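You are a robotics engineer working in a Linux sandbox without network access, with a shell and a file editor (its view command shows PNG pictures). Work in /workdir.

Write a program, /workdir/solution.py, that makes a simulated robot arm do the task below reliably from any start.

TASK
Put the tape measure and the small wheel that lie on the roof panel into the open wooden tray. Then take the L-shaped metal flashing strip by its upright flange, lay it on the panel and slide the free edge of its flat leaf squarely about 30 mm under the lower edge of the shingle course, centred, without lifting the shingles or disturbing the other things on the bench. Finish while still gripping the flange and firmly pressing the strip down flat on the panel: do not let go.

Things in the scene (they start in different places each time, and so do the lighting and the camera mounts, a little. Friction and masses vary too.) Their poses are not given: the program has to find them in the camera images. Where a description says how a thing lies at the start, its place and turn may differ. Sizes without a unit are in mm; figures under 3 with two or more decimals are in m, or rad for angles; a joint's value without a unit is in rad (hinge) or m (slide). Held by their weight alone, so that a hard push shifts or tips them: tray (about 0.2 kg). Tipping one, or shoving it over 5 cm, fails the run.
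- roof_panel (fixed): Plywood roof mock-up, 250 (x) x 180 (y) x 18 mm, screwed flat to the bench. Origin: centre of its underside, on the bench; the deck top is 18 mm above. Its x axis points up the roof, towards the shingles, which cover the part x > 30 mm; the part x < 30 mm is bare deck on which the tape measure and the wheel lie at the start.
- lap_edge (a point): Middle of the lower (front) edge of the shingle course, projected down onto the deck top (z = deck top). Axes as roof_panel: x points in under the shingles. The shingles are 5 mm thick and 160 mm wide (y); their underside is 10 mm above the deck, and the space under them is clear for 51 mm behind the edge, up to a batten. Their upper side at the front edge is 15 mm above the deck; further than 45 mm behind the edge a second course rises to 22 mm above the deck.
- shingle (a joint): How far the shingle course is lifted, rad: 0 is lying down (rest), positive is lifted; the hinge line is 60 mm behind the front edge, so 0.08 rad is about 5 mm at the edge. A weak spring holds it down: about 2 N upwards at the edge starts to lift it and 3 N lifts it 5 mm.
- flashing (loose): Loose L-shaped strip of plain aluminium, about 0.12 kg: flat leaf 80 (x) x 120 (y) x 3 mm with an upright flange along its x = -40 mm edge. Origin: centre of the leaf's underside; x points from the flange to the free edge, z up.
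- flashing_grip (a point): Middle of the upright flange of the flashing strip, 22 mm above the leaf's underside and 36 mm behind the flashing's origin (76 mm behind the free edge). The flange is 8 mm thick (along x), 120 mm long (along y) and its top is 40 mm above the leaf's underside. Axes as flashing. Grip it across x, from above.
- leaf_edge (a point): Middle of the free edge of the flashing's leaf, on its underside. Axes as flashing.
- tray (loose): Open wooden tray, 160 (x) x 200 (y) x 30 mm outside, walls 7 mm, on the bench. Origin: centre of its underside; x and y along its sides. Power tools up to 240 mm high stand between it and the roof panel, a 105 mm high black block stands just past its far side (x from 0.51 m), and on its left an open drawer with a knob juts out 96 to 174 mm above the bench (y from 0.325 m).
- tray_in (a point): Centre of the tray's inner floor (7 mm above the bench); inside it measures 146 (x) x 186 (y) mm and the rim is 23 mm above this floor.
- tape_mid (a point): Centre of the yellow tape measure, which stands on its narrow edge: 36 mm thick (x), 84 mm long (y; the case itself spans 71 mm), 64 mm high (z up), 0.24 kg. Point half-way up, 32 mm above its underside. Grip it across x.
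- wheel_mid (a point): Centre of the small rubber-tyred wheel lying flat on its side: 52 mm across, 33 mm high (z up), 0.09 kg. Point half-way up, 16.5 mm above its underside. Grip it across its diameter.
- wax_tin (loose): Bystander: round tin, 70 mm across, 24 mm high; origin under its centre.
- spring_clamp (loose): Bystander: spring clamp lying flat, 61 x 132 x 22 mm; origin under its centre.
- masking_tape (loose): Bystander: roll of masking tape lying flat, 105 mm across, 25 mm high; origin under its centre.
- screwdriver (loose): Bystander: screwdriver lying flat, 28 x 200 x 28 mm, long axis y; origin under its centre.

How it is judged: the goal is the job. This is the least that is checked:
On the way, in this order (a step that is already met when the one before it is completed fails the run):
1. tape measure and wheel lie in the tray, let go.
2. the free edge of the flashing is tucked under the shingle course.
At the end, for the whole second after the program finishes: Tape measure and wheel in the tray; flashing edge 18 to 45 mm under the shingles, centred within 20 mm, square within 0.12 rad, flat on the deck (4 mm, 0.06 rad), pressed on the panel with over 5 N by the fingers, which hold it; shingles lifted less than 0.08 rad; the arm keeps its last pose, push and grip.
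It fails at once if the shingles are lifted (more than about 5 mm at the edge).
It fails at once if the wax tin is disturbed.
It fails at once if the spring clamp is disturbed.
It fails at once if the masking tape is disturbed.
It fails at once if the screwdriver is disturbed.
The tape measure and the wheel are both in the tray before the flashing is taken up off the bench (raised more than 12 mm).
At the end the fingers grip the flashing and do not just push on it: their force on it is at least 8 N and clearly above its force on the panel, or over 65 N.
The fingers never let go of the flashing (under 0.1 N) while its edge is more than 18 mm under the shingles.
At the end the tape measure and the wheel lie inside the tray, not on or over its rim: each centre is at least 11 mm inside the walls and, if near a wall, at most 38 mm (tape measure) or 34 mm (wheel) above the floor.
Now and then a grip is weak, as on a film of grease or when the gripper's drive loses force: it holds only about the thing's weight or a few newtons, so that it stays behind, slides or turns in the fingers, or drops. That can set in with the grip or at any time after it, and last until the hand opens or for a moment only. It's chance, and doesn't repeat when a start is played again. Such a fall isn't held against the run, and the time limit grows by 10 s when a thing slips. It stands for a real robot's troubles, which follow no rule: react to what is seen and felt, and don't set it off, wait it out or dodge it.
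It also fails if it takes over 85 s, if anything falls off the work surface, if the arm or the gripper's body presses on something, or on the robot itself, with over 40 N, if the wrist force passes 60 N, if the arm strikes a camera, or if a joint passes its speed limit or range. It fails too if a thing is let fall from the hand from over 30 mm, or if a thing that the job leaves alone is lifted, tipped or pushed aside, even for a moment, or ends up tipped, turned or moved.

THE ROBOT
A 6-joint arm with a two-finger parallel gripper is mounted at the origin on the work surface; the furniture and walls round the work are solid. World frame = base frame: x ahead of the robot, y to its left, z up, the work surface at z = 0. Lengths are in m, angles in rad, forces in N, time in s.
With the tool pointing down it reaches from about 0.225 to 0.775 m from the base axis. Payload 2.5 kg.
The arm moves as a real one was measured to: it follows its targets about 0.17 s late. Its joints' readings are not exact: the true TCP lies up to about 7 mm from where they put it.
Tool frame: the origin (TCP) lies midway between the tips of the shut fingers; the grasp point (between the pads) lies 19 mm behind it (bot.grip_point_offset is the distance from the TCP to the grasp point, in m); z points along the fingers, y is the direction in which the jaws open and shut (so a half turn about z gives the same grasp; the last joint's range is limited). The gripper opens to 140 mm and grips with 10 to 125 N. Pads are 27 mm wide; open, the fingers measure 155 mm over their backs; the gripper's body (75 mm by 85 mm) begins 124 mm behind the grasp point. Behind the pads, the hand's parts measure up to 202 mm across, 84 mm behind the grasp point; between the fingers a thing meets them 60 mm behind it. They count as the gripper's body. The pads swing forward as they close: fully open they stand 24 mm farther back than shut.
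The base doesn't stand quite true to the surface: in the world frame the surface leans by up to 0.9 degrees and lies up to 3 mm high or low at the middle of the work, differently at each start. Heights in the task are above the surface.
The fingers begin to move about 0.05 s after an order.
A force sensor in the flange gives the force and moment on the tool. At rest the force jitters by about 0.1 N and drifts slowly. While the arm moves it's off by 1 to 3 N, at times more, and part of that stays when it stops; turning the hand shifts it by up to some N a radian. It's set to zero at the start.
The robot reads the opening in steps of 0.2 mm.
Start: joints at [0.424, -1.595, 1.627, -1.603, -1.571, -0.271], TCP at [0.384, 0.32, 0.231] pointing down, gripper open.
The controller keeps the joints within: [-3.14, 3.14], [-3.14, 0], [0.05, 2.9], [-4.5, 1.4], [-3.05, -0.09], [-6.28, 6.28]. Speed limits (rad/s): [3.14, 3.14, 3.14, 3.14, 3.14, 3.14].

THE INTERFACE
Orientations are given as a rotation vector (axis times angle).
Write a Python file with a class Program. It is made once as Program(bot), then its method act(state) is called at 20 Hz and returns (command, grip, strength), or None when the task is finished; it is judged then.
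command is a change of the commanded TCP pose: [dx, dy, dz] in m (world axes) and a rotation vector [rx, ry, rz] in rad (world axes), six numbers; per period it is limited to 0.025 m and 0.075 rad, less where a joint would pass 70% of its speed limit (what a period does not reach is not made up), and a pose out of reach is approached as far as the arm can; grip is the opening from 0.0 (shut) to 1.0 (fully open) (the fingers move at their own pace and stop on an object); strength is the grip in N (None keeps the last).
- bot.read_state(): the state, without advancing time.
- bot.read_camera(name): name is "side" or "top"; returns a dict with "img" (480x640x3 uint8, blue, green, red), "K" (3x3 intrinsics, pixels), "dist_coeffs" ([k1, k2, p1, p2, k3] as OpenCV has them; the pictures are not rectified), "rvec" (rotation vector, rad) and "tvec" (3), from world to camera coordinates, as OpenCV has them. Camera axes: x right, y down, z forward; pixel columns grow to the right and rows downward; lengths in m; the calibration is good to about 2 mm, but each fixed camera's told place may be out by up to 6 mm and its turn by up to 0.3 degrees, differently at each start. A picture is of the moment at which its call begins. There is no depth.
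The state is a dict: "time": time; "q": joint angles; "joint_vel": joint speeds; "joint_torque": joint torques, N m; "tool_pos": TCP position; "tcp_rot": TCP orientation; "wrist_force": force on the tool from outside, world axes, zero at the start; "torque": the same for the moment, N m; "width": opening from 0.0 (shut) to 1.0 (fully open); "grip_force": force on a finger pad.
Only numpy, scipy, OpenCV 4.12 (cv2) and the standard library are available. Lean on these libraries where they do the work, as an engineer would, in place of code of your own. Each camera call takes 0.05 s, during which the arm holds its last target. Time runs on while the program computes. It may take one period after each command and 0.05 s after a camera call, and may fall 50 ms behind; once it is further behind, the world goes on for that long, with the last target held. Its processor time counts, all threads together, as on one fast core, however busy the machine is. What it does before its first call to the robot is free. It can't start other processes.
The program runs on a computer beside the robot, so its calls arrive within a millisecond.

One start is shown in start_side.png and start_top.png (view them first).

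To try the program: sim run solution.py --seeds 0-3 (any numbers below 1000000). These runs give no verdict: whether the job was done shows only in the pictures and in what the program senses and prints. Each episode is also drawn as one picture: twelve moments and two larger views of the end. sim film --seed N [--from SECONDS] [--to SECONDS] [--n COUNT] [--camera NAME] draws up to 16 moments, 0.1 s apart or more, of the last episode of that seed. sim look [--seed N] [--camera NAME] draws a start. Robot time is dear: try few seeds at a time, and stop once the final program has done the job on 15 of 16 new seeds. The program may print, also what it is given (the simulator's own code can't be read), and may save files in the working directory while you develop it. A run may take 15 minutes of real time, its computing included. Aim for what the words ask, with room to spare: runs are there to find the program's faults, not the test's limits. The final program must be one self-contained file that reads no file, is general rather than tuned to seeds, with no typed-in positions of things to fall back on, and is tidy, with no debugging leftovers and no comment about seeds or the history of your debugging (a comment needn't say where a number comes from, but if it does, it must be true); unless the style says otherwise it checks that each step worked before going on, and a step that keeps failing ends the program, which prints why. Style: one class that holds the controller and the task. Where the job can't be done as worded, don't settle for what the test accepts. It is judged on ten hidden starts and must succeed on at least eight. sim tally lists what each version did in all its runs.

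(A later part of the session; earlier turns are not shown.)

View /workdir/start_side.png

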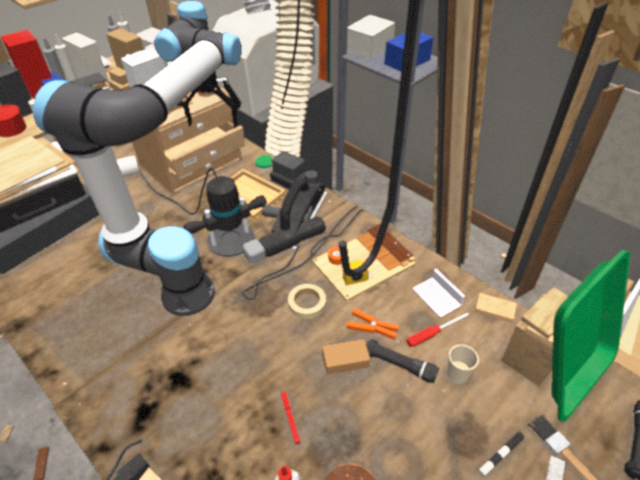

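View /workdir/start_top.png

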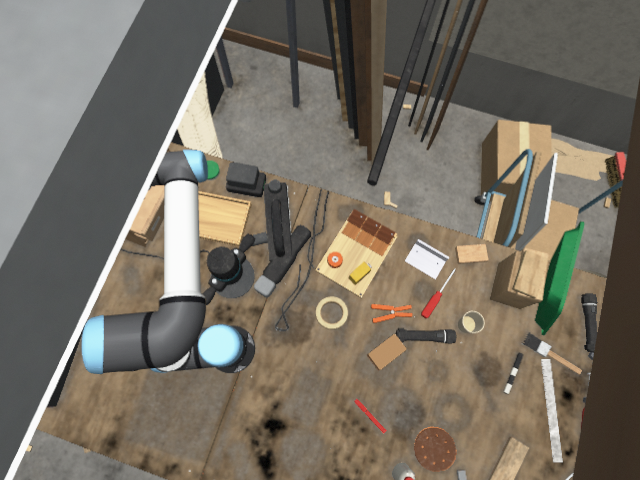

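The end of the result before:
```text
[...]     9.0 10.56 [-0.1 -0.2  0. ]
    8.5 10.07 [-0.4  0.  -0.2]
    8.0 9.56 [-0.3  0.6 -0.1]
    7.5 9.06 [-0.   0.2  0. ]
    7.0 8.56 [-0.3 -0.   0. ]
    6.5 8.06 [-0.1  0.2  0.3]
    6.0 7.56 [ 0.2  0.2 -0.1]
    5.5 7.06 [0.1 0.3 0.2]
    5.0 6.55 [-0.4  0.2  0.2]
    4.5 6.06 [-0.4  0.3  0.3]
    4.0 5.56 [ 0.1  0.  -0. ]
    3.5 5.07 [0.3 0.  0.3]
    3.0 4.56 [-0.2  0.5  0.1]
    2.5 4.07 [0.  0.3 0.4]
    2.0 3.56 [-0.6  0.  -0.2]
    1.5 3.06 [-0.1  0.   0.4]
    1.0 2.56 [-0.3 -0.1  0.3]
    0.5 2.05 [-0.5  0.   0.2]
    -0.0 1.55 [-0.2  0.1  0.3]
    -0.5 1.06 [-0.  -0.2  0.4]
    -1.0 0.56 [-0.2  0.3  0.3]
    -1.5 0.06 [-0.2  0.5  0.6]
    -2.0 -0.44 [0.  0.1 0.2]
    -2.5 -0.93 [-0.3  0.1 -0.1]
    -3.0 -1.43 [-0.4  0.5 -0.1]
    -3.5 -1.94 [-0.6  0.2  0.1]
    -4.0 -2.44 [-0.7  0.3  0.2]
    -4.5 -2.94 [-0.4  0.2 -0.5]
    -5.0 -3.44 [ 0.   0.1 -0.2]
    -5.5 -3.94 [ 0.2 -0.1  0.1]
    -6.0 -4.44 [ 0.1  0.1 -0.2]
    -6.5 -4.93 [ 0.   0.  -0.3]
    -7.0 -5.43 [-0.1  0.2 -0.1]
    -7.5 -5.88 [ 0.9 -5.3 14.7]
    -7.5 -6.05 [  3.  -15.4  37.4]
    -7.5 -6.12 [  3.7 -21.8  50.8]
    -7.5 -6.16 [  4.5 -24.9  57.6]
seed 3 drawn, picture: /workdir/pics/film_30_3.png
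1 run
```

```bash
cd /workdir; cat > solution.py <<'E'
"""Clear the roof panel into the tray, then tuck the flashing under the shingles.

The arm's shoulder housing meets the router's handle when the base joint turns below
about -0.37 rad, so the hand cannot hang straight over the panel or the flashing.  Hence:
  * all work on the panel is done with the hand leaning in from the left;
  * the flashing is fetched by reaching backwards over the shoulder, stood on a clear part
    of the bench, and gripped again with the lean that the panel needs.
Motions are planned in joint space and sent as the matching steps of the TCP.
"""
import cv2
import numpy as np
from scipy.optimize import least_squares
from scipy.spatial.transform import Rotation

cv2.setNumThreads(1)

# ---------------------------------------------------------------- robot
DT = 0.05
SHOULDER_Z, UPPER_ARM, FOREARM, SIDE_OFFSET, WRIST, HAND = 0.163, 0.425, 0.392, 0.134, 0.1, 0.343866
Q_MIN = np.array([-0.35, -3.125, 0.2, -4.4, -2.98, -6.1])
Q_MAX = np.array([3.1, -0.1, 2.8, 1.37, -0.2, 6.1])
MAX_STEP, MAX_TURN = 0.0248, 0.0745
STROKE, PAD_HALF_WIDTH, PAD_THICKNESS = 0.14, 0.0135, 0.0075
UP = np.array([0.0, 0.0, 1.0])
# Joints 1 to 5 on the way from reaching forwards to reaching backwards over the shoulder.
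OVER_THE_SHOULDER = np.array([[1.3, -1.9, 1.25, -0.85, -1.2], [1.9, -2.05, 1.0, -0.15, -1.05],
                              [2.5, -2.4, 0.8, 0.55, -1.1], [2.6, -2.75, 0.65, 0.7, -1.45]])

# ---------------------------------------------------------------- fixed furniture to keep clear of
CAPSULES = np.array([  # end, end, radius
    [0.341, -0.054, 0.066, 0.348, -0.051, 0.115, 0.015],   # saw: handle
    [0.348, -0.051, 0.115, 0.368, -0.042, 0.145, 0.015],
    [0.368, -0.042, 0.145, 0.408, -0.024, 0.157, 0.015],
    [0.408, -0.024, 0.157, 0.461, 0.000, 0.150, 0.015],
    [0.461, 0.000, 0.150, 0.546, 0.038, 0.105, 0.018],
    [0.350, -0.045, 0.050, 0.560, 0.040, 0.050, 0.045],    # saw: body
    [0.226, -0.041, 0.030, 0.435, -0.098, 0.032, 0.034],   # saw: motor
    [0.226, 0.080, 0.030, 0.226, 0.080, 0.205, 0.052],     # router: motor
    [0.115, 0.118, 0.108, 0.343, 0.055, 0.108, 0.024]])    # router: handles
BOXES = np.array([  # low corner, high corner
    [0.51, 0.08, 0.0, 0.61, 0.225, 0.105],                 # black block
    [0.23, 0.325, 0.096, 0.54, 0.60, 0.174],               # open drawer
    [0.21, 0.39, 0.0, 0.55, 0.65, 0.29],                   # chest of drawers
    [0.64, 0.20, 0.0, 1.00, 0.80, 0.90]])                  # extractor and its hose
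REGRIP_PLACE = np.array([0.0, 0.34])                       # bare bench on the robot's left
CRUISE_Z = 0.26

# ---------------------------------------------------------------- the things
DECK_Z, TRAY_FLOOR_Z, LAP_X = 0.018, 0.007, 0.030
FLANGE_X, LEAF_EDGE_X, LEAF_Z = -0.036, 0.040, 0.003
TUCK_DEPTH = 0.030
TAPE_HULL = np.array([(s * x, y, z - 32) for x, z in ((35.5, 0), (35.5, 44), (29, 57), (16, 64))
                      for s in (1, -1) for y in (18, -18)]) / 1000
WHEEL_HULL = np.array([(r * np.cos(a), r * np.sin(a), z) for a in np.arange(16) * np.pi / 8
                       for r, z in ((22, -16.5), (26, -10), (26, 10), (22, 16.5))]) / 1000
# Each way an item can rest: its hull about its centre, with its longer side along x.
RESTS = {"tape measure": [TAPE_HULL, TAPE_HULL[:, [0, 2, 1]], TAPE_HULL[:, [2, 1, 0]]],
         "wheel": [WHEEL_HULL, WHEEL_HULL[:, [0, 2, 1]]]}
PANEL_EDGES = [((-125, -90, 18), (25, -90, 18)), ((-125, 90, 18), (25, 90, 18)),
               ((-125, -90, 18), (-125, 90, 18)), ((30, -80, 31), (30, 80, 31)),
               ((30, -80, 33), (72, -80, 33)), ((30, 80, 33), (72, 80, 33)),
               ((75, -80, 37), (75, 80, 37))]
TRAY_CORNERS = np.array([(-80, -100, 30), (80, -100, 30), (80, 100, 30), (-80, 100, 30)])
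TRAY_EDGES = list(zip(TRAY_CORNERS, np.roll(TRAY_CORNERS, 1, axis=0)))

CELL = 0.006
BENCH = np.stack(np.meshgrid(np.arange(-0.42, 0.68, CELL), np.arange(-0.8, 0.5, CELL), indexing="ij"), -1)


# ================================================================ geometry
def grid(*axes):
    """Every combination of the given values, one flat array per axis."""
    return [a.ravel() for a in np.meshgrid(*axes, indexing="ij")]


def vec(x, y, z):
    return np.stack(np.broadcast_arrays(x, y, z), -1).astype(float)


def frame(x_axis, y_axis, z_axis, origin):
    top = np.stack(np.broadcast_arrays(x_axis, y_axis, z_axis, origin), -1)
    return np.concatenate([top, np.broadcast_to([0, 0, 0, 1.0], top.shape[:-2] + (1, 4))], -2)


def pose(x, y, z, yaw=0.0):
    c, s = np.cos(yaw), np.sin(yaw)
    return frame(vec(c, s, 0), vec(-s, c, 0), UP, vec(x, y, z))


def yaw_of(T):
    return np.arctan2(T[1, 0], T[0, 0])


def apply(T, points):
    """Points (n, 3) seen through one or many transforms."""
    return np.asarray(points, float) @ np.swapaxes(T[..., :3, :3], -1, -2) + T[..., None, :3, 3]


def shifted(T, shift):
    return pose(*np.moveaxis(np.asarray(shift, float), -1, 0)) @ T


def hand_pose(point, jaw_yaw, lean, depth=0.0):
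    """Level jaws along jaw_yaw, the wrist leaning to their left, the TCP depth past the point."""
    y = vec(np.cos(jaw_yaw), np.sin(jaw_yaw), 0)
    z = vec(np.sin(lean) * np.sin(jaw_yaw), -np.sin(lean) * np.cos(jaw_yaw), -np.cos(lean))
    return frame(np.cross(y, z), y, z, point + np.asarray(depth)[..., None] * z)


def pad_setback(width):
    """How far the pads stand behind the TCP at an opening: they swing on 0.1 m links."""
    return 0.1 * (0.9988 - np.sqrt(1 - (width / 0.2 - 0.049) ** 2))


# ================================================================ kinematics
def skeleton(q):
    """Elbow, end of the forearm, the arm's sideways axis, wrist centre and TCP pose."""
    q1, q2, q3, q4, q5, q6 = np.moveaxis(np.asarray(q, float)[..., None], -2, 0)
    ahead = np.concatenate([np.cos(q1), np.sin(q1), 0 * q1], -1)
    left = np.cross(UP, ahead)

    def along(angle):
        return np.cos(angle) * ahead - np.sin(angle) * UP

    elbow = SHOULDER_Z * UP + UPPER_ARM * along(q2)
    fore = elbow + FOREARM * along(q2 + q3)
    axis5 = along(q2 + q3 + q4 + np.pi / 2)
    centre = fore + SIDE_OFFSET * left + WRIST * axis5
    z = np.sin(q5) * along(q2 + q3 + q4) + np.cos(q5) * left
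    x = np.cos(q6) * axis5 + np.sin(q6) * np.cross(z, axis5)
    return elbow, fore, left, centre, frame(x, np.cross(z, x), z, centre + HAND * z)


def fk(q):
    return skeleton(q)[-1]


def wrap(angle, near=0.0, period=2 * np.pi):
    return (angle - near + period / 2) % period - period / 2 + near


def ik(T, roll=0.0, backwards=False):
    """Joint angles for TCP poses, the last joint near roll; NaN where out of range."""
    x, y, z, tcp = np.moveaxis(T[..., :3, :], -1, 0)
    centre = tcp - HAND * z
    with np.errstate(invalid="ignore"):
        skew = np.arcsin(SIDE_OFFSET / np.hypot(centre[..., 0], centre[..., 1]))
        q1 = wrap(np.arctan2(centre[..., 1], centre[..., 0]) + (np.pi + skew if backwards else -skew))
        ahead = vec(np.cos(q1), np.sin(q1), 0)
        q5 = -np.arccos((z * np.cross(UP, ahead)).sum(-1))
        pitch = np.arctan2(z[..., 2], -(z * ahead).sum(-1))
        axis5 = -np.sin(pitch)[..., None] * ahead - np.cos(pitch)[..., None] * UP
        fore = centre - WRIST * axis5
        out, high = (fore * ahead).sum(-1), fore[..., 2] - SHOULDER_Z
        q3 = np.arccos((out ** 2 + high ** 2 - UPPER_ARM ** 2 - FOREARM ** 2) / (2 * UPPER_ARM * FOREARM))
        q2 = -np.arctan2(high, out) - np.arctan2(FOREARM * np.sin(q3), UPPER_ARM + FOREARM * np.cos(q3))
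        q2 = wrap(q2, -np.pi / 2)
        q6 = np.arctan2(-(axis5 * y).sum(-1), (axis5 * x).sum(-1))
        q = np.stack([q1, q2, q3, wrap(pitch - q2 - q3, -np.pi / 2), q5, wrap(q6, roll)], -1)
    return np.where(((q >= Q_MIN) & (q <= Q_MAX)).all(-1, keepdims=True), q, np.nan)


def reaches_backwards(q):
    return skeleton(q)[3][:2] @ [np.cos(q[0]), np.sin(q[0])] < 0


def body_spheres(q, width):
    """Centres and radii of spheres that cover the forearm, the wrist and the hand."""
    elbow, fore, left, centre, T = skeleton(q)
    corner, z = fore + SIDE_OFFSET * left, T[..., :3, 2]
    rods = [(elbow, fore, 8), (fore - 0.015 * left, corner, 5), (corner, centre, 4),
            (centre - 0.015 * z, centre + 0.185 * z, 7)]
    arm = np.concatenate([np.linspace(a, b, n, axis=-2) for a, b, n in rods], -2)
    finger = [(width / 2, -0.012, 0.014), (width / 2, -0.04, 0.014), (width / 2 + 0.01, -0.07, 0.018),
              (0.043 + 0.27 * width, -0.103, 0.022), (0.04 + 0.15 * width, -0.135, 0.022), (0.012, -0.1, 0.02)]
    hand = np.array([(0, s * y, back, r) for y, back, r in finger for s in (1, -1)])
    return (np.concatenate([arm, apply(T, hand[:, :3])], -2),
            np.r_[np.full(arm.shape[-2], 0.042), hand[:, 3]])


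def distance(points, capsules=CAPSULES, boxes=BOXES):
    """Distance from each point to the nearest obstacle."""
    p = points[..., None, :]
    start, span = capsules[:, :3], capsules[:, 3:6] - capsules[:, :3]
    t = np.clip(((p - start) * span).sum(-1) / (span * span).sum(-1), 0, 1)
    to_capsules = np.linalg.norm(p - start - t[..., None] * span, axis=-1) - capsules[:, 6]
    to_boxes = np.linalg.norm(p - np.clip(p, boxes[:, :3], boxes[:, 3:]), axis=-1)
    return np.minimum(to_capsules.min(-1), to_boxes.min(-1))


def clearance(q, width, capsules=CAPSULES):
    centres, radii = body_spheres(q, width)
    return (distance(centres, capsules) - radii).min(-1)


def best_posture(q, cost, width, capsules=CAPSULES, wanted=0.025):
    """Index of the cheapest reachable posture, where less clearance than wanted costs dearly."""
    order = np.flatnonzero(np.isfinite(q[:, 0] + cost))
    order = order[np.argsort(cost[order])]
    best, best_cost = None, np.inf
    for start in range(0, len(order), 64):
        batch = order[start:start + 64]
        if cost[batch[0]] >= best_cost:
            break
        gap = clearance(q[batch], width, capsules)
        total = np.where(gap > 0.004, cost[batch] + 60 * np.maximum(0, wanted - gap), np.inf)
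        if total.min() < best_cost:
            best, best_cost = batch[total.argmin()], total.min()
    return best


def raised(q, height):
    """The posture with the TCP straight above where it is at q."""
    if not reaches_backwards(q):
        return ik(shifted(fk(q), height * UP), q[5])
    # Nearly stretched out, the arm rises from the shoulder while the wrist keeps the TCP in line.
    ahead, swing = np.array([np.cos(q[0]), np.sin(q[0]), 0]), np.array([[0, 1, 0, 0, 0, 0], [0, 0, 0, 1, 0, 0]])
    goal = fk(q)[:3, 3] + height * UP
    return q + least_squares(lambda k: [ahead, UP] @ (fk(q + k @ swing)[:3, 3] - goal), [0, 0]).x @ swing


def timed_path(waypoints, speed, blend):
    """One posture per period along the waypoints, with rounded corners and soft ends."""
    dense = np.vstack([np.linspace(a, b, 16)[:-1] for a, b in zip(waypoints, waypoints[1:])] + [waypoints[-1]])
    T = fk(dense)
    turn = Rotation.from_matrix(T[1:, :3, :3] @ np.swapaxes(T[:-1, :3, :3], 1, 2)).magnitude()
    needed = np.max([np.linalg.norm(np.diff(T[:, :3, 3], axis=0), axis=1) / speed, turn / 1.4,
                     abs(np.diff(dense, axis=0)).max(1) / 1.7], axis=0)
    times = np.r_[0, np.cumsum(needed + 1e-9)]
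    ticks = np.linspace(0, times[-1], int(times[-1] / DT) + 2)
    window = np.hanning(int(blend / DT) + 2)[1:-1]
    joints = [np.pad(np.interp(ticks, times, column), len(window) - 1, "edge") for column in dense.T]
    return np.array([np.convolve(j, window / window.sum(), "valid") for j in joints]).T[1:]


# ================================================================ vision
def project(cam, points):
    p = np.asarray(points, float) @ cam["R"].T + cam["tvec"]
    n = p[..., :2] / p[..., 2:]
    r2 = (n * n).sum(-1, keepdims=True)
    k1, k2, _, _, k3 = cam["dist_coeffs"]
    return n * (1 + r2 * (k1 + r2 * (k2 + r2 * k3))) * np.diag(cam["K"])[:2] + cam["K"][:2, 2]


def eye(cam):
    return -cam["R"].T @ cam["tvec"]


def on_plane(cam, pixel, z):
    n = cv2.undistortPoints(np.array([[pixel]], float), cam["K"], cam["dist_coeffs"]).ravel()
    ray = cam["R"].T @ [*n, 1]
    return eye(cam) + ray * (z - eye(cam)[2]) / ray[2]


def sample(image, pixels):
    return cv2.remap(image, pixels.astype(np.float32), None, cv2.INTER_LINEAR)


def arm_mask(cam, q, width):
    """Where in the picture the arm may be."""
    centres, radii = body_spheres(q, width)
    elbow, _, left, _, _ = skeleton(q)
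    upper = np.linspace(SHOULDER_Z * UP, elbow, 8) + SIDE_OFFSET * left
    hubs = [p + s * left for p in (SHOULDER_Z * UP, elbow) for s in (0, 0.07, 0.15)]
    centres, radii = np.vstack([centres, upper, hubs, [0.05 * UP]]), np.r_[radii, np.full(15, 0.06)]
    sizes = cam["K"][0, 0] * (1.15 * radii + 0.004) / np.linalg.norm(centres - eye(cam), axis=1)
    mask = np.zeros(cam["img"].shape[:2], np.float32)
    for (u, v), size in zip(project(cam, centres), sizes):
        cv2.circle(mask, (int(round(u)), int(round(v))), int(round(size)), 1, -1)
    return mask


def climb(score, start, step, rounds=5):
    """Maximise score, which rates many parameter vectors at once, on a shrinking grid."""
    best, offsets = np.array(start, float), np.transpose(grid(*[np.arange(-2, 3)] * len(start)))
    for level in range(rounds):
        trials = best + offsets * np.array(step) / 2 ** level
        scores = score(trials, level)
        best = trials[scores.argmax()]
    return best, scores.max()


def edge_points(segments):
    """Points every 5 mm along segments given in mm, and the segments' directions."""
    points, directions = [], []
    for a, b in np.array(segments, float) / 1000:
        count = int(np.linalg.norm(b - a) / 0.005)
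        points.append(a + (np.arange(count)[:, None] + 0.5) / count * (b - a))
        directions.append(np.tile((b - a) / np.linalg.norm(b - a), (count, 1)))
    return np.vstack(points), np.vstack(directions)


def strip_edges(cam, T):
    """The edges of the flashing that the camera can see."""
    x, _, z = apply(np.linalg.inv(T), [eye(cam)])[0]
    first = min(25, -32 + max(0, -37 * x / z))
    foot = ((-32, -60, 3), (-32, 60, 3)) if x > 0 else ((-40, -60, 0), (-40, 60, 0))
    return [((40, -60, 2), (40, 60, 2)), ((first, -60, 2), (40, -60, 2)), ((first, 60, 2), (40, 60, 2)),
            ((-32, -60, 40), (-32, 60, 40)), ((-40, -60, 40), (-40, 60, 40)), foot]


def edge_scorer(cam, segments, guess):
    """A function that rates poses near the guess by the contrast across the unhidden edges."""
    points, directions = edge_points(segments)
    pixels = project(cam, apply(guess, points))
    tangent = project(cam, apply(guess, points + 0.001 * directions)) - pixels
    normal = tangent[:, ::-1] * [1, -1] / np.linalg.norm(tangent, axis=1, keepdims=True)
    seen = sample(cam["arm"], pixels[None])[0] < 0.5
    points, normal, count = points[seen], normal[seen], max(seen.sum(), len(seen) / 4)

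    def score(poses, level):
        if not seen.any():
            return np.zeros(len(poses))
        at, across = project(cam, apply(poses, points)), normal * max(1.0, 1.6 - 0.4 * level)
        contrast = np.linalg.norm(sample(cam["img"], at + across) - sample(cam["img"], at - across), axis=-1)
        return (contrast / (contrast + 80)).sum(-1) / count
    return score


def fit_edges(cam, segments, guess, step=(0.004, 0.004, 0.05)):
    """Slide and turn a flat-lying thing until its edges match the picture."""
    score, z = edge_scorer(cam, segments, guess), guess[2, 3]
    (x, y, yaw), quality = climb(lambda k, level: score(pose(k[:, 0], k[:, 1], z, k[:, 2]), level),
                                 (*guess[:2, 3], yaw_of(guess)), step)
    return pose(x, y, z, yaw), quality


def find_rectangle(cam, feature, z, size, allowed):
    """Pose of the rectangle at height z that stands out most from its surround."""
    rows, cols = np.nonzero(allowed)
    part = np.s_[rows.min():rows.max() + 1, cols.min():cols.max() + 1]
    cells = BENCH[part]
    pixels = project(cam, vec(cells[..., 0], cells[..., 1], z))
    view = sample(feature.astype(np.float32), pixels)
    view[sample(cam["arm"], pixels) > 0] = np.median(view)
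    reach = int(np.hypot(*size) / 2 / CELL) + 3
    offsets = np.dstack(np.mgrid[-reach:reach + 1, -reach:reach + 1]) * CELL
    found = []
    for yaw in np.arange(-9, 9) * np.pi / 18:
        outside = (abs(offsets @ pose(0, 0, 0, yaw)[:2, :2]) - np.array(size) / 2).max(-1)
        inner, outer = (outside < 0) & (outside > -0.03), (outside >= 0) & (outside < 0.012)
        kernel = (inner / inner.sum() - outer / outer.sum()).astype(np.float32)
        response = np.where(allowed[part], cv2.filter2D(view, -1, kernel), -np.inf)
        found.append((response.max(), *cells.reshape(-1, 2)[response.argmax()], yaw))
    _, x, y, yaw = max(found)
    return pose(x, y, 0, yaw)


def silhouette(cam, points, pixels):
    """How much of each pixel the convex hull of the points covers."""
    uv = project(cam, points)
    hull = uv[cv2.convexHull(uv.astype(np.float32), returnPoints=False).ravel()]
    sides = np.roll(hull, -1, axis=0) - hull
    normals = sides[:, ::-1] * [1, -1] / np.linalg.norm(sides, axis=1, keepdims=True)
    return 0.5 - 0.5 * np.tanh(1.25 * (pixels @ normals.T - (hull * normals).sum(1)).max(1))


def colour_blob(cam, name):
    """Outline of the yellow tape measure or the orange wheel, or None."""
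    blue, green, red = cv2.split(cam["img"] + 1)
    warm, yellow = (red - green) / red, (green - blue) / green
    if name == "wheel":
        mask = (warm > 0.42) & (yellow > 0.2) & (red > 120)
    else:
        level = yellow * (warm < 0.3) * (green > 55)
        mask = level > max(0.46, 0.72 * cv2.blur(level, (5, 5)).max())
    mask = cv2.morphologyEx(mask.astype(np.uint8), cv2.MORPH_CLOSE, np.ones((2, 2), np.uint8), anchor=(0, 0))
    mask = np.roll(mask, (1, 1), (0, 1))
    blobs = []
    for outline in cv2.findContours(mask, cv2.RETR_EXTERNAL, cv2.CHAIN_APPROX_NONE)[0]:
        hull = cv2.convexHull(outline)
        area, (_, sides, _) = cv2.contourArea(hull), cv2.minAreaRect(hull)
        if area > 50 and cv2.contourArea(outline) > 0.6 * area and max(sides) < min(36, 2.8 * min(sides)):
            blobs.append((area, hull))
    return max(blobs, key=lambda b: b[0])[1] if blobs else None


def fit_blob(cam, outline, hull, z):
    """Pose at height z in which the hull best fills the outline, and the misfit."""
    filled = cv2.fillConvexPoly(np.zeros(cam["img"].shape[:2], np.uint8), outline, 1)
    u, v, w, h = cv2.boundingRect(outline)
    pixels = np.clip(np.transpose(grid(np.arange(u - 4, u + w + 4), np.arange(v - 4, v + h + 4))), 0, (639, 479))
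    seen = filled[pixels[:, 1], pixels[:, 0]]
    middle, sides, angle = cv2.minAreaRect(outline)
    angle = np.radians(angle + 90 * (sides[0] < sides[1]))
    centre = on_plane(cam, middle, z)
    along = on_plane(cam, np.add(middle, (np.cos(angle), np.sin(angle))), z) - centre
    fit = least_squares(lambda k: silhouette(cam, apply(pose(k[0], k[1], z, k[2]), hull), pixels) - seen,
                        [*centre[:2], np.arctan2(along[1], along[0])], x_scale=[0.003, 0.003, 0.1], max_nfev=8)
    return pose(fit.x[0], fit.x[1], z, fit.x[2]), 2 * fit.cost / seen.sum()


def finger_scorer(cam, empty, T, width):
    """A function that rates shifts of the hand by how well its dark fingertips match the picture.

    empty is the same camera's picture without the hand in it.
    """
    tip, half = -pad_setback(width), width / 2
    tcp = project(cam, T[:3, 3])
    pixels = tcp + np.transpose(grid(np.arange(-32, 33), np.arange(-32, 33)))

    def cover(x, y, z):
        corners = np.transpose(grid((-x, x), y, z))
        return np.max([silhouette(cam, apply(T, corners * (1, s, 1)), pixels) for s in (1, -1)], axis=0)

    pads = cover(PAD_HALF_WIDTH, (half, half + PAD_THICKNESS), (tip, tip - 0.06))
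    around = cover(PAD_HALF_WIDTH + 0.01, (half - 0.01, half + 0.018), (tip + 0.012, tip - 0.04))
    links = np.maximum(cover(0.021, (half - 0.005, half + 0.025), (tip - 0.05, tip - 0.1)),
                       cover(0.024, (0, 0.066 + 0.27 * width), (-0.085, -0.25)))
    used = (around > 0.5) & (links < 0.2)
    red, behind = cam["img"][..., 2], empty["img"][..., 2]
    black = np.percentile(sample(red, pixels[None]), 2)
    contrast = np.maximum(behind - black, 1)
    evidence = ((np.clip((behind - red) / contrast, 0, 1) - 0.5) * np.clip(contrast / 40 - 0.5, 0, 1)).astype(np.float32)

    def score(shifts):
        if not used.any():
            return np.zeros(len(shifts))
        moved = project(cam, T[:3, 3] + shifts) - tcp
        return 4 * sample(evidence, pixels[used] + moved[:, None]) @ (pads[used] - 0.5) / used.sum()
    return score


# ================================================================ controller and task
class Program:
    def __init__(self, bot):
        self.bot = bot
        self.state = None
        self.q = None                   # commanded joint angles
        self.opening = STROKE           # commanded opening, m
        self.strength = 40.0
        self.held_width = None          # opening at which the current thing was gripped
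        self.side_shift = np.zeros(3)   # makes the side camera agree with the top one
        self.offset = None              # arm's reading minus the cameras', at the panel
        self.bench_z = None             # arm's reading of the bench's height on the tray's side
        self.empty = self.panel = self.tray = None
        self.script = self.run()

    def act(self, state):
        self.state = state
        if self.q is None:
            self.q = state["q"].copy()
        try:
            target = next(self.script)
        except StopIteration:
            return None
        except RuntimeError as error:
            print(f"Giving up at {state['time']:.1f} s: {error}")
            return None
        command, self.q = self.tcp_step(target), target
        return command, self.opening / STROKE, self.strength

    def say(self, text):
        print(f"{self.state['time']:5.1f} s  {text}")

    # ------------------------------------------------------------ motion
    def tcp_step(self, target):
        a, b = fk([self.q, target])
        return np.r_[b[:3, 3] - a[:3, 3], Rotation.from_matrix(b[:3, :3] @ a[:3, :3].T).as_rotvec()]

    def step(self, target):
        """Command a posture, over more than one period if the controller would clip the step."""
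        if not np.isfinite(target).all():
            raise RuntimeError("a pose is out of the arm's reach")
        command = self.tcp_step(target)
        size = max(np.linalg.norm(command[:3]) / MAX_STEP, np.linalg.norm(command[3:]) / MAX_TURN)
        yield from np.linspace(self.q, target, int(size) + 2)[1:]

    def nudge(self, shift):
        yield from self.step(ik(shifted(fk(self.q), shift), self.q[5], reaches_backwards(self.q)))

    def travel(self, *waypoints, speed=0.47, blend=0.5, stop=None):
        """Move through postures; False if stop() cut the move short."""
        waypoints = np.vstack([self.q, *waypoints])
        if not np.isfinite(waypoints).all():
            raise RuntimeError("a pose is out of the arm's reach")
        for q in timed_path(waypoints, speed, blend):
            yield from self.step(q)
            if stop and stop():
                return False
        return True

    def wait(self, seconds):
        for _ in range(round(seconds / DT)):
            yield self.q

    def settle(self):
        """Wait for the arm to catch up with its target."""
        for _ in range(14):
            yield self.q
            if abs(self.state["q"] - self.q).max() < 6e-4:
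                return

    def column(self, q, *heights):
        """Postures straight above q."""
        return [raised(q, h) for h in heights]

    def route_to(self, q):
        """Waypoints from here up, over the power tools if they are in the way, and down to q."""
        direct = np.linspace(self.q, q, 20)
        if clearance(direct, self.opening).min() > 0.05 and fk(direct)[:, 2, 3].min() > 0.09:
            return [q]
        rise, fall = (np.linspace(0, max(0, CRUISE_Z - fk(p)[2, 3]), 4)[1:] for p in (self.q, q))
        return self.column(self.q, *rise) + self.column(q, *fall[::-1]) + [q]

    def force(self):
        return self.state["wrist_force"].copy()

    def resting_force(self):
        readings = []
        for _ in range(3):
            yield self.q
            readings.append(self.force())
        return np.mean(readings, axis=0)

    def touch_down(self, depth, speed, threshold=2.5):
        """Sink until something pushes back, then ease off; False if nothing did within depth."""
        yield from self.settle()
        rest = yield from self.resting_force()
        for _ in range(int(depth / speed / DT)):
            yield from self.nudge(-speed * DT * UP)
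            push = (self.force() - rest)[2]
            if push > threshold:
                lag = self.state["tool_pos"][2] - fk(self.q)[2, 3]
                yield from self.nudge((lag + 0.004) * UP)
                yield from self.nudge((push / 60000 - 0.004) * UP)
                return True
        return False

    # ------------------------------------------------------------ gripper
    def width(self):
        return self.state["width"] * STROKE

    def open_to(self, width):
        self.opening, self.held_width = width, None
        for _ in range(20):
            yield self.q
            if abs(self.width() - width) < 0.002:
                return

    def close_on(self, strength):
        """Shut the fingers; returns the width of what is between them."""
        self.opening, self.strength = 0.0, strength
        widths = []
        for _ in range(24):
            yield self.q
            widths.append(self.width())
            if len(widths) > 4 and np.ptp(widths[-3:]) < 0.0003:
                break
        self.held_width = widths[-1]
        return widths[-1]

    def lost(self):
        return self.width() < 0.5 * self.held_width

    # ------------------------------------------------------------ seeing
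    def photo(self, name):
        cam = dict(self.bot.read_camera(name))
        cam["img"], cam["R"] = cam["img"].astype(np.float32), cv2.Rodrigues(cam["rvec"])[0]
        if name == "side":
            cam["tvec"] = cam["tvec"] + cam["R"] @ self.side_shift
        cam["arm"] = arm_mask(cam, self.state["q"], self.width())
        return cam

    def align_side_camera(self, segments, T):
        """Shift the side camera so that it sees a thing where the top camera does."""
        side = self.photo("side")
        seen, quality = fit_edges(side, segments, T, (0.007, 0.007, 0.01))
        if quality < 0.3:
            raise RuntimeError("the side camera does not confirm what the top camera sees")
        self.side_shift = self.side_shift + seen[:3, 3] - T[:3, 3]
        return side

    def find_panel(self, top):
        _, green, red = cv2.split(top["img"] + 1)
        brown = np.clip((red - green) / red, 0, 0.35) * (red > 40)
        shingles = find_rectangle(top, brown, 0.035, (0.095, 0.16), BENCH[..., 0] > 0.1)
        fits = [fit_edges(top, PANEL_EDGES, shingles @ pose(0, 0, 0, turn) @ pose(-0.0775, 0, 0), (0.006, 0.006, 0.06))
                for turn in (0, np.pi)]
        panel, quality = fit_edges(top, PANEL_EDGES, max(fits, key=lambda f: f[1])[0])
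        if quality < 0.4:
            raise RuntimeError("the roof panel was not found")
        return panel

    def find_tray(self, top):
        allowed = (BENCH[..., 0] > 0.15) & (BENCH[..., 0] < 0.62) & (BENCH[..., 1] > 0) & (BENCH[..., 1] < 0.42)
        wood = top["img"][..., 2] - 0.5 * top["img"][..., 0]
        tray, _ = fit_edges(top, TRAY_EDGES, find_rectangle(top, wood, 0.02, (0.16, 0.2), allowed), (0.005, 0.005, 0.05))
        tray, quality = fit_edges(top, TRAY_EDGES, tray)
        if quality < 0.3:
            raise RuntimeError("the tray was not found")
        return tray

    def find_strip(self, top):
        """Pose of the flashing if it lies flat on the bench, else None."""
        allowed = BENCH[..., 0] < 0.6
        for _ in range(3):
            spot = find_rectangle(top, top["img"][..., 0], 0.005, (0.08, 0.12), allowed)
            guesses = [spot, spot @ pose(0, 0, 0, np.pi)]
            strip, _ = max((fit_edges(top, strip_edges(top, g), g) for g in guesses), key=lambda f: f[1])
            strip, quality = fit_edges(top, strip_edges(top, strip), strip)
            if quality > 0.45:
                return strip
            allowed = allowed & (np.linalg.norm(BENCH - spot[:2, 3], axis=-1) > 0.08)
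        return None

    def support_height(self, point):
        x, y, _ = apply(np.linalg.inv(self.panel), [point])[0]
        if abs(x) < 0.125 and abs(y) < 0.09:
            return DECK_Z + (0.015 if x > LAP_X else 0) + (0.007 if x > LAP_X + 0.045 else 0)
        return TRAY_FLOOR_Z if self.in_tray(point, 0.0) else 0.0

    def in_tray(self, point, margin=0.013):
        if self.tray is None:
            return False
        x, y, _ = apply(np.linalg.inv(self.tray), [point])[0]
        return abs(x) < 0.073 - margin and abs(y) < 0.093 - margin

    def find_item(self, top, name):
        """Pose of the item's centre and the hull of the way it rests, or None."""
        outline = colour_blob(top, name)
        if outline is None:
            return None
        floor = self.support_height(on_plane(top, cv2.minAreaRect(outline)[0], 0.035))
        fits = [(*fit_blob(top, outline, hull, floor - hull[:, 2].min()), hull) for hull in RESTS[name]]
        T, _, hull = min(fits, key=lambda f: f[1] * (0.6 if f[2] is RESTS[name][0] else 1))
        return T, hull

    def measure_offset(self, top, side):
        """The arm's reading of the fingertips minus where the cameras see them, or None."""
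        T = fk(self.state["q"])
        scorers = [finger_scorer(cam, empty, T, self.width()) for cam, empty in zip((top, side), self.empty)]

        def score(shifts, _):
            return scorers[0](shifts) + scorers[1](shifts) - 60 * (shifts ** 2).sum(1)

        coarse = np.transpose(grid(*[np.arange(-6, 7) * 0.004] * 3))
        shift, _ = climb(score, coarse[score(coarse, 0).argmax()], [0.002] * 3, 4)
        quality = [float(s(shift[None])[0]) for s in scorers]
        self.say(f"fingertips seen {np.round(1000 * shift, 1)} mm from the arm's reading, match {np.round(quality, 2)}")
        return -shift if min(quality) > 0.25 else None

    def calibrate(self, postures):
        """Show the fingertips to both cameras, in further postures if they are not seen well."""
        for q in postures:
            yield from self.travel(q)
            yield from self.settle()
            offset = self.measure_offset(self.photo("top"), self.photo("side"))
            if offset is not None:
                return offset
        raise RuntimeError("the cameras cannot make out the fingertips")

    # ------------------------------------------------------------ tape measure and wheel
    def plan_item_grasp(self, T, hull, others):
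        """Posture, width and skew of the most upright grasp that the arm can reach."""
        yaw, lean = grid(np.radians(np.arange(-90, 90, 3)), np.radians(np.arange(-72, 73, 1.5)))
        jaws = vec(np.cos(yaw), np.sin(yaw), 0)
        width = np.ptp(jaws @ hull.T, axis=1)
        skew = np.zeros_like(yaw) if hull is WHEEL_HULL else abs(wrap(yaw, 0, np.pi / 2))
        depth = 0.012 + 0.006 * np.cos(lean) ** 2
        tip_drop = depth * np.cos(lean) + PAD_HALF_WIDTH * abs(np.sin(lean))
        lift = np.maximum(0.002, hull[:, 2].min() + 0.005 + tip_drop)
        point = T[:3, 3] + (0 if self.offset is None else self.offset) + lift[:, None] * UP
        q = ik(hand_pose(point, yaw + yaw_of(T), lean, depth + pad_setback(width)), self.q[5])
        cost = abs(lean) + 4 * skew + 3 * width + 5 * np.maximum(0, Q_MIN[0] + 0.02 - q[:, 0])
        best = best_posture(q, np.where(skew < 0.5, cost, np.nan), 0.085, np.vstack([CAPSULES, *others]))
        if best is None:
            return None
        q = q[best]
        q[5] = wrap(q[5], np.clip(self.q[5], -2, 2), np.pi)
        return q, width[best], skew[best]

    def plan_item_place(self, in_hand, hull, others, first):
        """Posture that stands the held item on the tray's floor as level as the furniture allows."""
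        x, y, yaw, lean = grid((-0.02, 0, 0.02), (-0.042, 0.042), np.radians(np.arange(0, 360, 15)),
                               np.radians(np.arange(-45, 46, 7.5)))
        hand = hand_pose(np.zeros(3), yaw, lean)
        item = hand @ in_hand
        corners = apply(item, hull) - item[:, None, :3, 3]
        spots = apply(self.tray, vec(x, y, TRAY_FLOOR_Z - corners[..., 2].min(1)))
        q = ik(shifted(hand, spots + self.offset - item[:, :3, 3]), self.q[5])
        tilt = np.arccos(np.minimum(1, abs(item[:, 2, 2 if hull is WHEEL_HULL else slice(3)]).reshape(len(x), -1).max(1)))
        inside = abs((corners + spots[:, None] - self.tray[:3, 3]) @ self.tray[:3, :2]).max(1)
        room = ([0.073, 0.093] - inside).min(1)
        for other in others:
            room = np.minimum(room, np.linalg.norm(corners[..., :2] + spots[:, None, :2] - other[:2], axis=-1).min(1) - other[6] + 0.008)
        cost = (2 * tilt + 0.4 * abs(lean) + 0.15 * abs(q - self.q).max(1) + 60 * np.maximum(0, 0.016 - room)
                + (0.3 * (y < 0) if first else 0))
        rim = apply(self.tray, TRAY_CORNERS / 1000 * (0.96, 0.96, 0.6))
        walls = np.c_[rim, np.roll(rim, 1, axis=0), np.full(4, -0.008)]
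        best = best_posture(q, np.where(room > 0.002, cost, np.nan), self.held_width + 0.02,
                            np.vstack([CAPSULES, walls, *others]), 0.03)
        if best is None:
            raise RuntimeError("no free place in the tray is within reach")
        self.say(f"placing with lean {lean[best]:.2f}, tilt {tilt[best]:.2f}")
        return q[best]

    def survey(self, top):
        items = {name: self.find_item(top, name) for name in RESTS}
        for name, item in items.items():
            if item is None:
                raise RuntimeError(f"the {name} is nowhere to be seen")
        return items

    def move_item(self, name, items):
        """One attempt at taking an item to the tray."""
        T, hull = items[name]
        others = [np.r_[t[:2, 3], 0, t[:3, 3], np.linalg.norm(h[:, :2], axis=1).max()]
                  for n, (t, h) in items.items() if n != name]
        plan = self.plan_item_grasp(T, hull, others)
        if plan is None:
            raise RuntimeError(f"the {name} lies out of reach")
        grasp, width, skew = plan
        self.say(f"taking the {name} at {np.round(T[:3, 3], 3)}, skew {skew:.2f}")
        self.opening = width + 0.03
        yield from self.travel(*self.route_to(raised(grasp, 0.075)), *self.column(grasp, 0.05, 0.025, 0), speed=0.3)
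        yield from self.settle()
        held = yield from self.close_on(60)
        self.say(f"gripped {1000 * held:.1f} mm")
        if held < 0.02:
            yield from self.open_to(width + 0.03)
            return
        in_hand = np.linalg.inv(fk(grasp)) @ shifted(T, self.offset)
        first = not any(self.in_tray(o[3:6]) for o in others)
        place = self.plan_item_place(in_hand, hull, others, first)
        arrived = yield from self.travel(*self.route_to(raised(place, 0.06)), raised(place, 0.012), stop=self.lost)
        if not arrived:
            self.say(f"the {name} slipped out of the fingers")
            yield from self.open_to(width + 0.03)
            return
        self.strength = 20
        if (yield from self.touch_down(0.026, 0.016)):
            self.bench_z = self.offset[2] + fk(self.q)[2, 3] - fk(place)[2, 3]
        self.say(f"down, bench {self.bench_z}")
        yield from self.open_to(held + 0.022)
        yield from self.wait(0.15)

    def clear_panel(self, items):
        """Take the items to the tray, the one nearer the wrist's side first."""
        def pending():
            names = [n for n in items if not self.in_tray(items[n][0][:3, 3])]
            return sorted(names, key=lambda n: -items[n][0][1, 3])

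        lookout = ik(hand_pose(self.panel[:3, 3] + (0, 0.045, 0.13), -0.35, 0.72), self.q[5])
        lookout[5] = wrap(lookout[5], self.q[5], np.pi)
        self.opening = 0.08
        yield from self.travel(*self.route_to(lookout)[:-1], lookout)
        self.offset = yield from self.calibrate([lookout, raised(lookout, -0.03), lookout + (0.06, 0, 0, 0, -0.1, 0.5)])
        self.tray = self.find_tray(self.photo("top"))
        for _ in range(6):
            last = len(pending()) == 1
            yield from self.move_item(pending()[0], items)
            if last and fk(self.q)[1, 3] > 0:
                aside = np.r_[OVER_THE_SHOULDER[0], self.q[5]]
                yield from self.travel(*self.column(self.q, 0.05, 0.1, 0.22), aside)
            else:
                yield from self.travel(*self.route_to(raised(lookout, 0.03)))
            yield from self.wait(0.1)
            items = self.survey(self.photo("top"))
            if not pending():
                return
        raise RuntimeError(f"the {pending()[0]} could not be put in the tray")

    # ------------------------------------------------------------ flashing
    @staticmethod
    def flange_grip(along, lean, gap):
        """TCP pose in the flashing's frame: across the flange, the inner fingertip gap above the leaf."""
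        tcp_z = LEAF_Z + gap + PAD_HALF_WIDTH * abs(np.sin(lean))
        return hand_pose(vec(FLANGE_X, along - 0.017 * np.sin(lean), tcp_z), 0 * lean, lean)

    def plan_strip_grasp(self, strip):
        """Grip and posture for the flashing where it lies, as upright and central as can be reached."""
        along, lean = grid(np.arange(-0.035, 0.036, 0.005), np.radians(np.arange(-45, 45.1, 0.5)))
        grips = self.flange_grip(along, lean, 0.006)
        q = ik(strip @ grips, 0.0, backwards=True)
        cost = abs(lean) + 15 * abs(along) + 20 * np.maximum(0, Q_MIN[1] + 0.02 - q[:, 1]) + 3 * np.maximum(0, 0.33 - q[:, 2])
        best = best_posture(q, cost, 0.03)
        if best is None:
            raise RuntimeError("the flashing lies out of reach")
        return grips[best], q[best]

    def plan_tuck_grip(self):
        """The least leaning grip with which the whole slide can be made, with room for corrections."""
        lean = np.radians(np.arange(0, 66.0))
        grips = self.flange_grip(0.015, lean, 0.0)
        ends = [ik(shifted(self.tucked(depth), self.offset - (0, 0.012, 0)) @ grips) for depth in (-0.02, TUCK_DEPTH)]
        best = best_posture(ends[0] + 0 * ends[1], lean, 0.01, wanted=0.02)
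        if best is None:
            raise RuntimeError("the shingles are out of reach")
        return lean[best]

    def tucked(self, depth):
        """Pose of the flashing on the deck with its edge depth under the shingles."""
        return self.panel @ pose(LAP_X + depth - LEAF_EDGE_X, 0, DECK_Z)

    def fetch_strip(self, strip):
        """Pick the flashing up backwards over the shoulder; returns the grip."""
        grip, grasp = self.plan_strip_grasp(strip)
        show = raised(grasp, 0.085)
        show[5] = wrap(0.45, grasp[5], np.pi)
        self.opening = 0.07
        rolls = np.linspace(self.q[5], show[5], len(OVER_THE_SHOULDER))
        yield from self.travel(*np.c_[OVER_THE_SHOULDER, rolls][1:], show)
        offset = yield from self.calibrate([show, show + (0.07, 0, 0, 0, 0, 0.4), show + (-0.07, 0, 0, 0, 0, -0.4)])
        grip, grasp = self.plan_strip_grasp(shifted(strip, offset))
        grasp[5] = wrap(grasp[5], self.q[5], np.pi)
        grip = np.linalg.inv(shifted(strip, offset)) @ fk(grasp)
        self.opening = 0.032
        yield from self.travel(*self.column(grasp, 0.06))
        yield from self.travel(*self.column(grasp, 0.03, 0), speed=0.12, blend=0.3)
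        yield from self.settle()
        held = yield from self.close_on(60)
        self.say(f"gripped {1000 * held:.1f} mm")
        if not 0.004 < held < 0.013:
            raise RuntimeError("the fingers missed the flange")
        yield from self.travel(*self.column(grasp, 0.03, 0.06), speed=0.2, blend=0.3)
        return grip

    def plan_regrip(self, grip, lean):
        """Pose of the flashing on the clear bench where both grips can be reached."""
        yaw = np.radians(np.arange(0, 360, 5))
        strips = pose(*REGRIP_PLACE, self.bench_z, yaw) @ pose(-FLANGE_X, 0, 0)
        before, after = ik(strips @ grip), ik(strips @ self.flange_grip(0.015, lean, 0.0))
        tuck = ik(shifted(self.tucked(0), self.offset) @ self.flange_grip(0.015, lean, 0.0))
        best = best_posture(after, abs(after - tuck)[:, 1:5].sum(1) + 0 * before[:, 0], 0.03, wanted=0.06)
        if best is None:
            raise RuntimeError("no place to grip the flashing anew")
        return strips[best]

    def regrip(self, grip, lean):
        """Carry the flashing back over the shoulder, stand it on the bench and take it leaning."""
        strip = self.plan_regrip(grip, lean)
        place = ik(strip @ grip, np.clip(self.q[5], -2, 2))
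        rolls = np.linspace(self.q[5], place[5], len(OVER_THE_SHOULDER) + 1)[:-1]
        way = np.c_[OVER_THE_SHOULDER[::-1], rolls][:-1]
        yield from self.travel(*way, *self.column(place, 0.3, 0.15, 0.06, 0.015))
        if self.lost():
            raise RuntimeError("the flashing was dropped")
        self.strength = 15
        if not (yield from self.touch_down(0.035, 0.016)):
            raise RuntimeError("no bench under the flashing")
        strip = shifted(strip, (fk(self.q)[2, 3] - fk(place)[2, 3]) * UP)
        self.say(f"stood down at {strip[2, 3]:.4f}")
        yield from self.open_to(0.024)
        turned = np.sign(grip[0, 1])
        start = np.arcsin(-grip[1, 2])
        leans = np.linspace(start, lean, 6)
        grips = self.flange_grip(np.linspace(grip[1, 3] + 0.017 * np.sin(start), 0.015, 6), leans, np.array([0.006] * 5 + [0.003]))
        yield from self.travel(*ik(strip @ grips @ pose(0, 0, 0, np.pi * (turned < 0)), self.q[5]), blend=0.3)
        if not (yield from self.touch_down(0.02, 0.005, 1.5)):
            raise RuntimeError("the fingertip did not find the leaf")
        self.say(f"leaf at {fk(self.q)[2, 3] - (strip @ self.flange_grip(0.015, lean, 0.0))[2, 3]:.4f}")
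        held = yield from self.close_on(60)
        self.say(f"gripped {1000 * held:.1f} mm")
        return self.flange_grip(0.015, lean, 0.0) @ pose(0, 0, 0, np.pi * (turned < 0))

    def see_strip_on_deck(self, expected):
        top = self.photo("top")
        strip, quality = fit_edges(top, strip_edges(top, expected), expected, (0.003, 0.005, 0.02))
        local = np.linalg.inv(self.panel) @ strip
        self.say(f"strip depth {local[0, 3] + LEAF_EDGE_X - LAP_X:.4f} y {local[1, 3]:.4f} yaw {yaw_of(local):.3f} q {quality:.2f}")
        return strip

    def slide(self, goal, rest, push, speed=0.025):
        """Move the TCP level to the goal pose while keeping the flashing pressed on the deck."""
        start = fk(self.q)
        turn = Rotation.from_matrix(goal[:3, :3] @ start[:3, :3].T).as_rotvec()
        way = (goal - start)[:3, 3] * (1, 1, 0)
        count = int(max(np.linalg.norm(way), 0.1 * np.linalg.norm(turn)) / speed / DT) + 2
        sink = 0.0
        for share in np.linspace(0, 1, count)[1:]:
            force = self.force() - rest
            if np.linalg.norm(force[:2]) > 20:
                return False
            sink += np.clip(6e-6 * (push - force[2]), -0.0004, 0.0001)
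            T = shifted(start, share * way - sink * UP)
            T[:3, :3] = Rotation.from_rotvec(share * turn).as_matrix() @ start[:3, :3]
            yield from self.step(ik(T, self.q[5]))
        return True

    def press(self, rest, push, seconds):
        for _ in range(round(seconds / DT)):
            yield from self.nudge(np.clip(6e-6 * ((self.force() - rest)[2] - push), -0.00015, 0.0004) * UP)

    def tuck(self, grip):
        start = self.tucked(-0.014)
        lay = ik(shifted(start, self.offset) @ grip, np.clip(self.q[5], -2, 2))
        yield from self.travel(*self.column(self.q, 0.05, 0.15, 0.3), *self.column(lay, 0.27, 0.16, 0.08, 0.04, 0.006))
        if self.lost():
            raise RuntimeError("the flashing was dropped")
        yield from self.settle()
        rest = yield from self.resting_force()
        if not (yield from self.touch_down(0.016, 0.006)):
            raise RuntimeError("no deck under the flashing")
        self.say(f"deck at {fk(self.q)[2, 3] - fk(lay)[2, 3]:.4f}")
        strip = self.see_strip_on_deck(start)
        grip = np.linalg.inv(strip) @ fk(self.q)
        yield from self.slide(self.tucked(-0.008) @ grip, rest, 3)
        yield from self.slide(self.tucked(TUCK_DEPTH) @ grip, rest, 3)
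        self.strength = 90
        yield from self.press(rest, 18, 1.5)
        self.see_strip_on_deck(self.tucked(TUCK_DEPTH))
        yield from self.wait(1)
        self.say(f"pressing {self.force() - rest}, grip {self.state['grip_force']}")

    # ------------------------------------------------------------ the job
    def run(self):
        top = self.photo("top")
        self.panel = self.find_panel(top)
        self.empty = top, self.align_side_camera(PANEL_EDGES, self.panel)
        strip = self.find_strip(top)
        if strip is None:
            raise RuntimeError("the flashing was not found")
        panel_shift = self.side_shift
        self.align_side_camera(strip_edges(self.empty[1], strip), strip)
        strip_shift, self.side_shift = self.side_shift, panel_shift
        yield from self.clear_panel(self.survey(top))
        self.side_shift = strip_shift
        lean = self.plan_tuck_grip()
        grip = yield from self.fetch_strip(strip)
        grip = yield from self.regrip(grip, lean)
        yield from self.tuck(grip)
E
cat > t5.py <<'E'
import pickle,glob,time,numpy as np,kin
import solution as S
from solution import *
q=np.array([.3,-1.2,1.4,-1.1,-2.,.7]);print(abs(fk(q)-kin.fk(q)).max(),ik(fk(q))-q)
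q=np.array([2.6,-3.,.4,1.,-1.3,-.7]);print(ik(fk(q),0,True)-q,reaches_backwards(q))
D=[pickle.load(open(f,'rb')) for f in sorted(glob.glob('data/p_*'))]
class Bot:
    def read_camera(s,n): return s.d[n]
np.set_printoptions(precision=2,suppress=True,linewidth=200)
for st,dd in D:
    b=Bot();b.d=dd;P=Program(b);P.state=st;P.q=st['q'].copy();P.say=lambda t:print('     ',t)
    t=time.process_time()
    top=P.photo('top');P.panel=P.find_panel(top);P.align_side_camera(PANEL_EDGES,P.panel);strip=P.find_strip(top);items=P.survey(top)
    print('--- vision',round(time.process_time()-t,2),P.panel[:2,3],yaw_of(P.panel).round(2),strip[:2,3],yaw_of(strip).round(2))
    P.offset=np.zeros(3);P.tray=pose(.405,.21,0,0);P.bench_z=0
    names=sorted(items,key=lambda n:-items[n][0][1,3]);oth=[]
    for k,n in enumerate(names):
        T,h=items[n];t=time.process_time()
        o=[np.r_[t_[:2,3],0,t_[:3,3],.04] for m,(t_,h_) in items.items() if m!=n] if k==0 else oth
        r=P.plan_item_grasp(T,h,o);t1=time.process_time()-t
        if r is None: print('  ',n,'NO GRASP',T[:2,3],yaw_of(T));continue
        g,w,sk=r;print('  ',n,[i for i,x in enumerate(RESTS[n]) if x is h],T[:3,3],wrap(yaw_of(T),0,np.pi).round(2),'q',g,'lean',np.degrees(np.arccos(-fk(g)[2,2])).round(),'skew',np.degrees(sk).round(),'clr',clearance(g,.085).round(3),round(t1,2))
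        P.q=g;P.held_width=w;P.opening=0;ih=np.linalg.inv(fk(g))@T;t=time.process_time()
        pl=P.plan_item_place(ih,h,o,k==0);c=(fk(pl)@ih)[:3,3];t1=time.process_time()-t
        path=timed_path(np.vstack([g,*P.route_to(raised(pl,.06)),pl]),.47,.5)
        print('       place',c,pl,'clr',clearance(pl,w+.02).round(3),'path',clearance(path,w).min().round(3),distance(apply(fk(path)@ih,h)).min().round(3),len(path)/20,round(t1,2))
        oth=[np.r_[c[:2],0,c,np.linalg.norm(h[:,:2],axis=1).max()]]
    grip,g=P.plan_strip_grasp(strip);lean=P.plan_tuck_grip();rs=P.plan_regrip(grip,lean)
    print('   strip q',g,'lean',np.degrees(np.arcsin(-grip[1,2])).round(),grip[1,3].round(3),'tuck lean',np.degrees(lean).round(),'regrip',ik(rs@grip),ik(rs@P.flange_grip(.015,lean,0.)))
E
python3 t5.py
```

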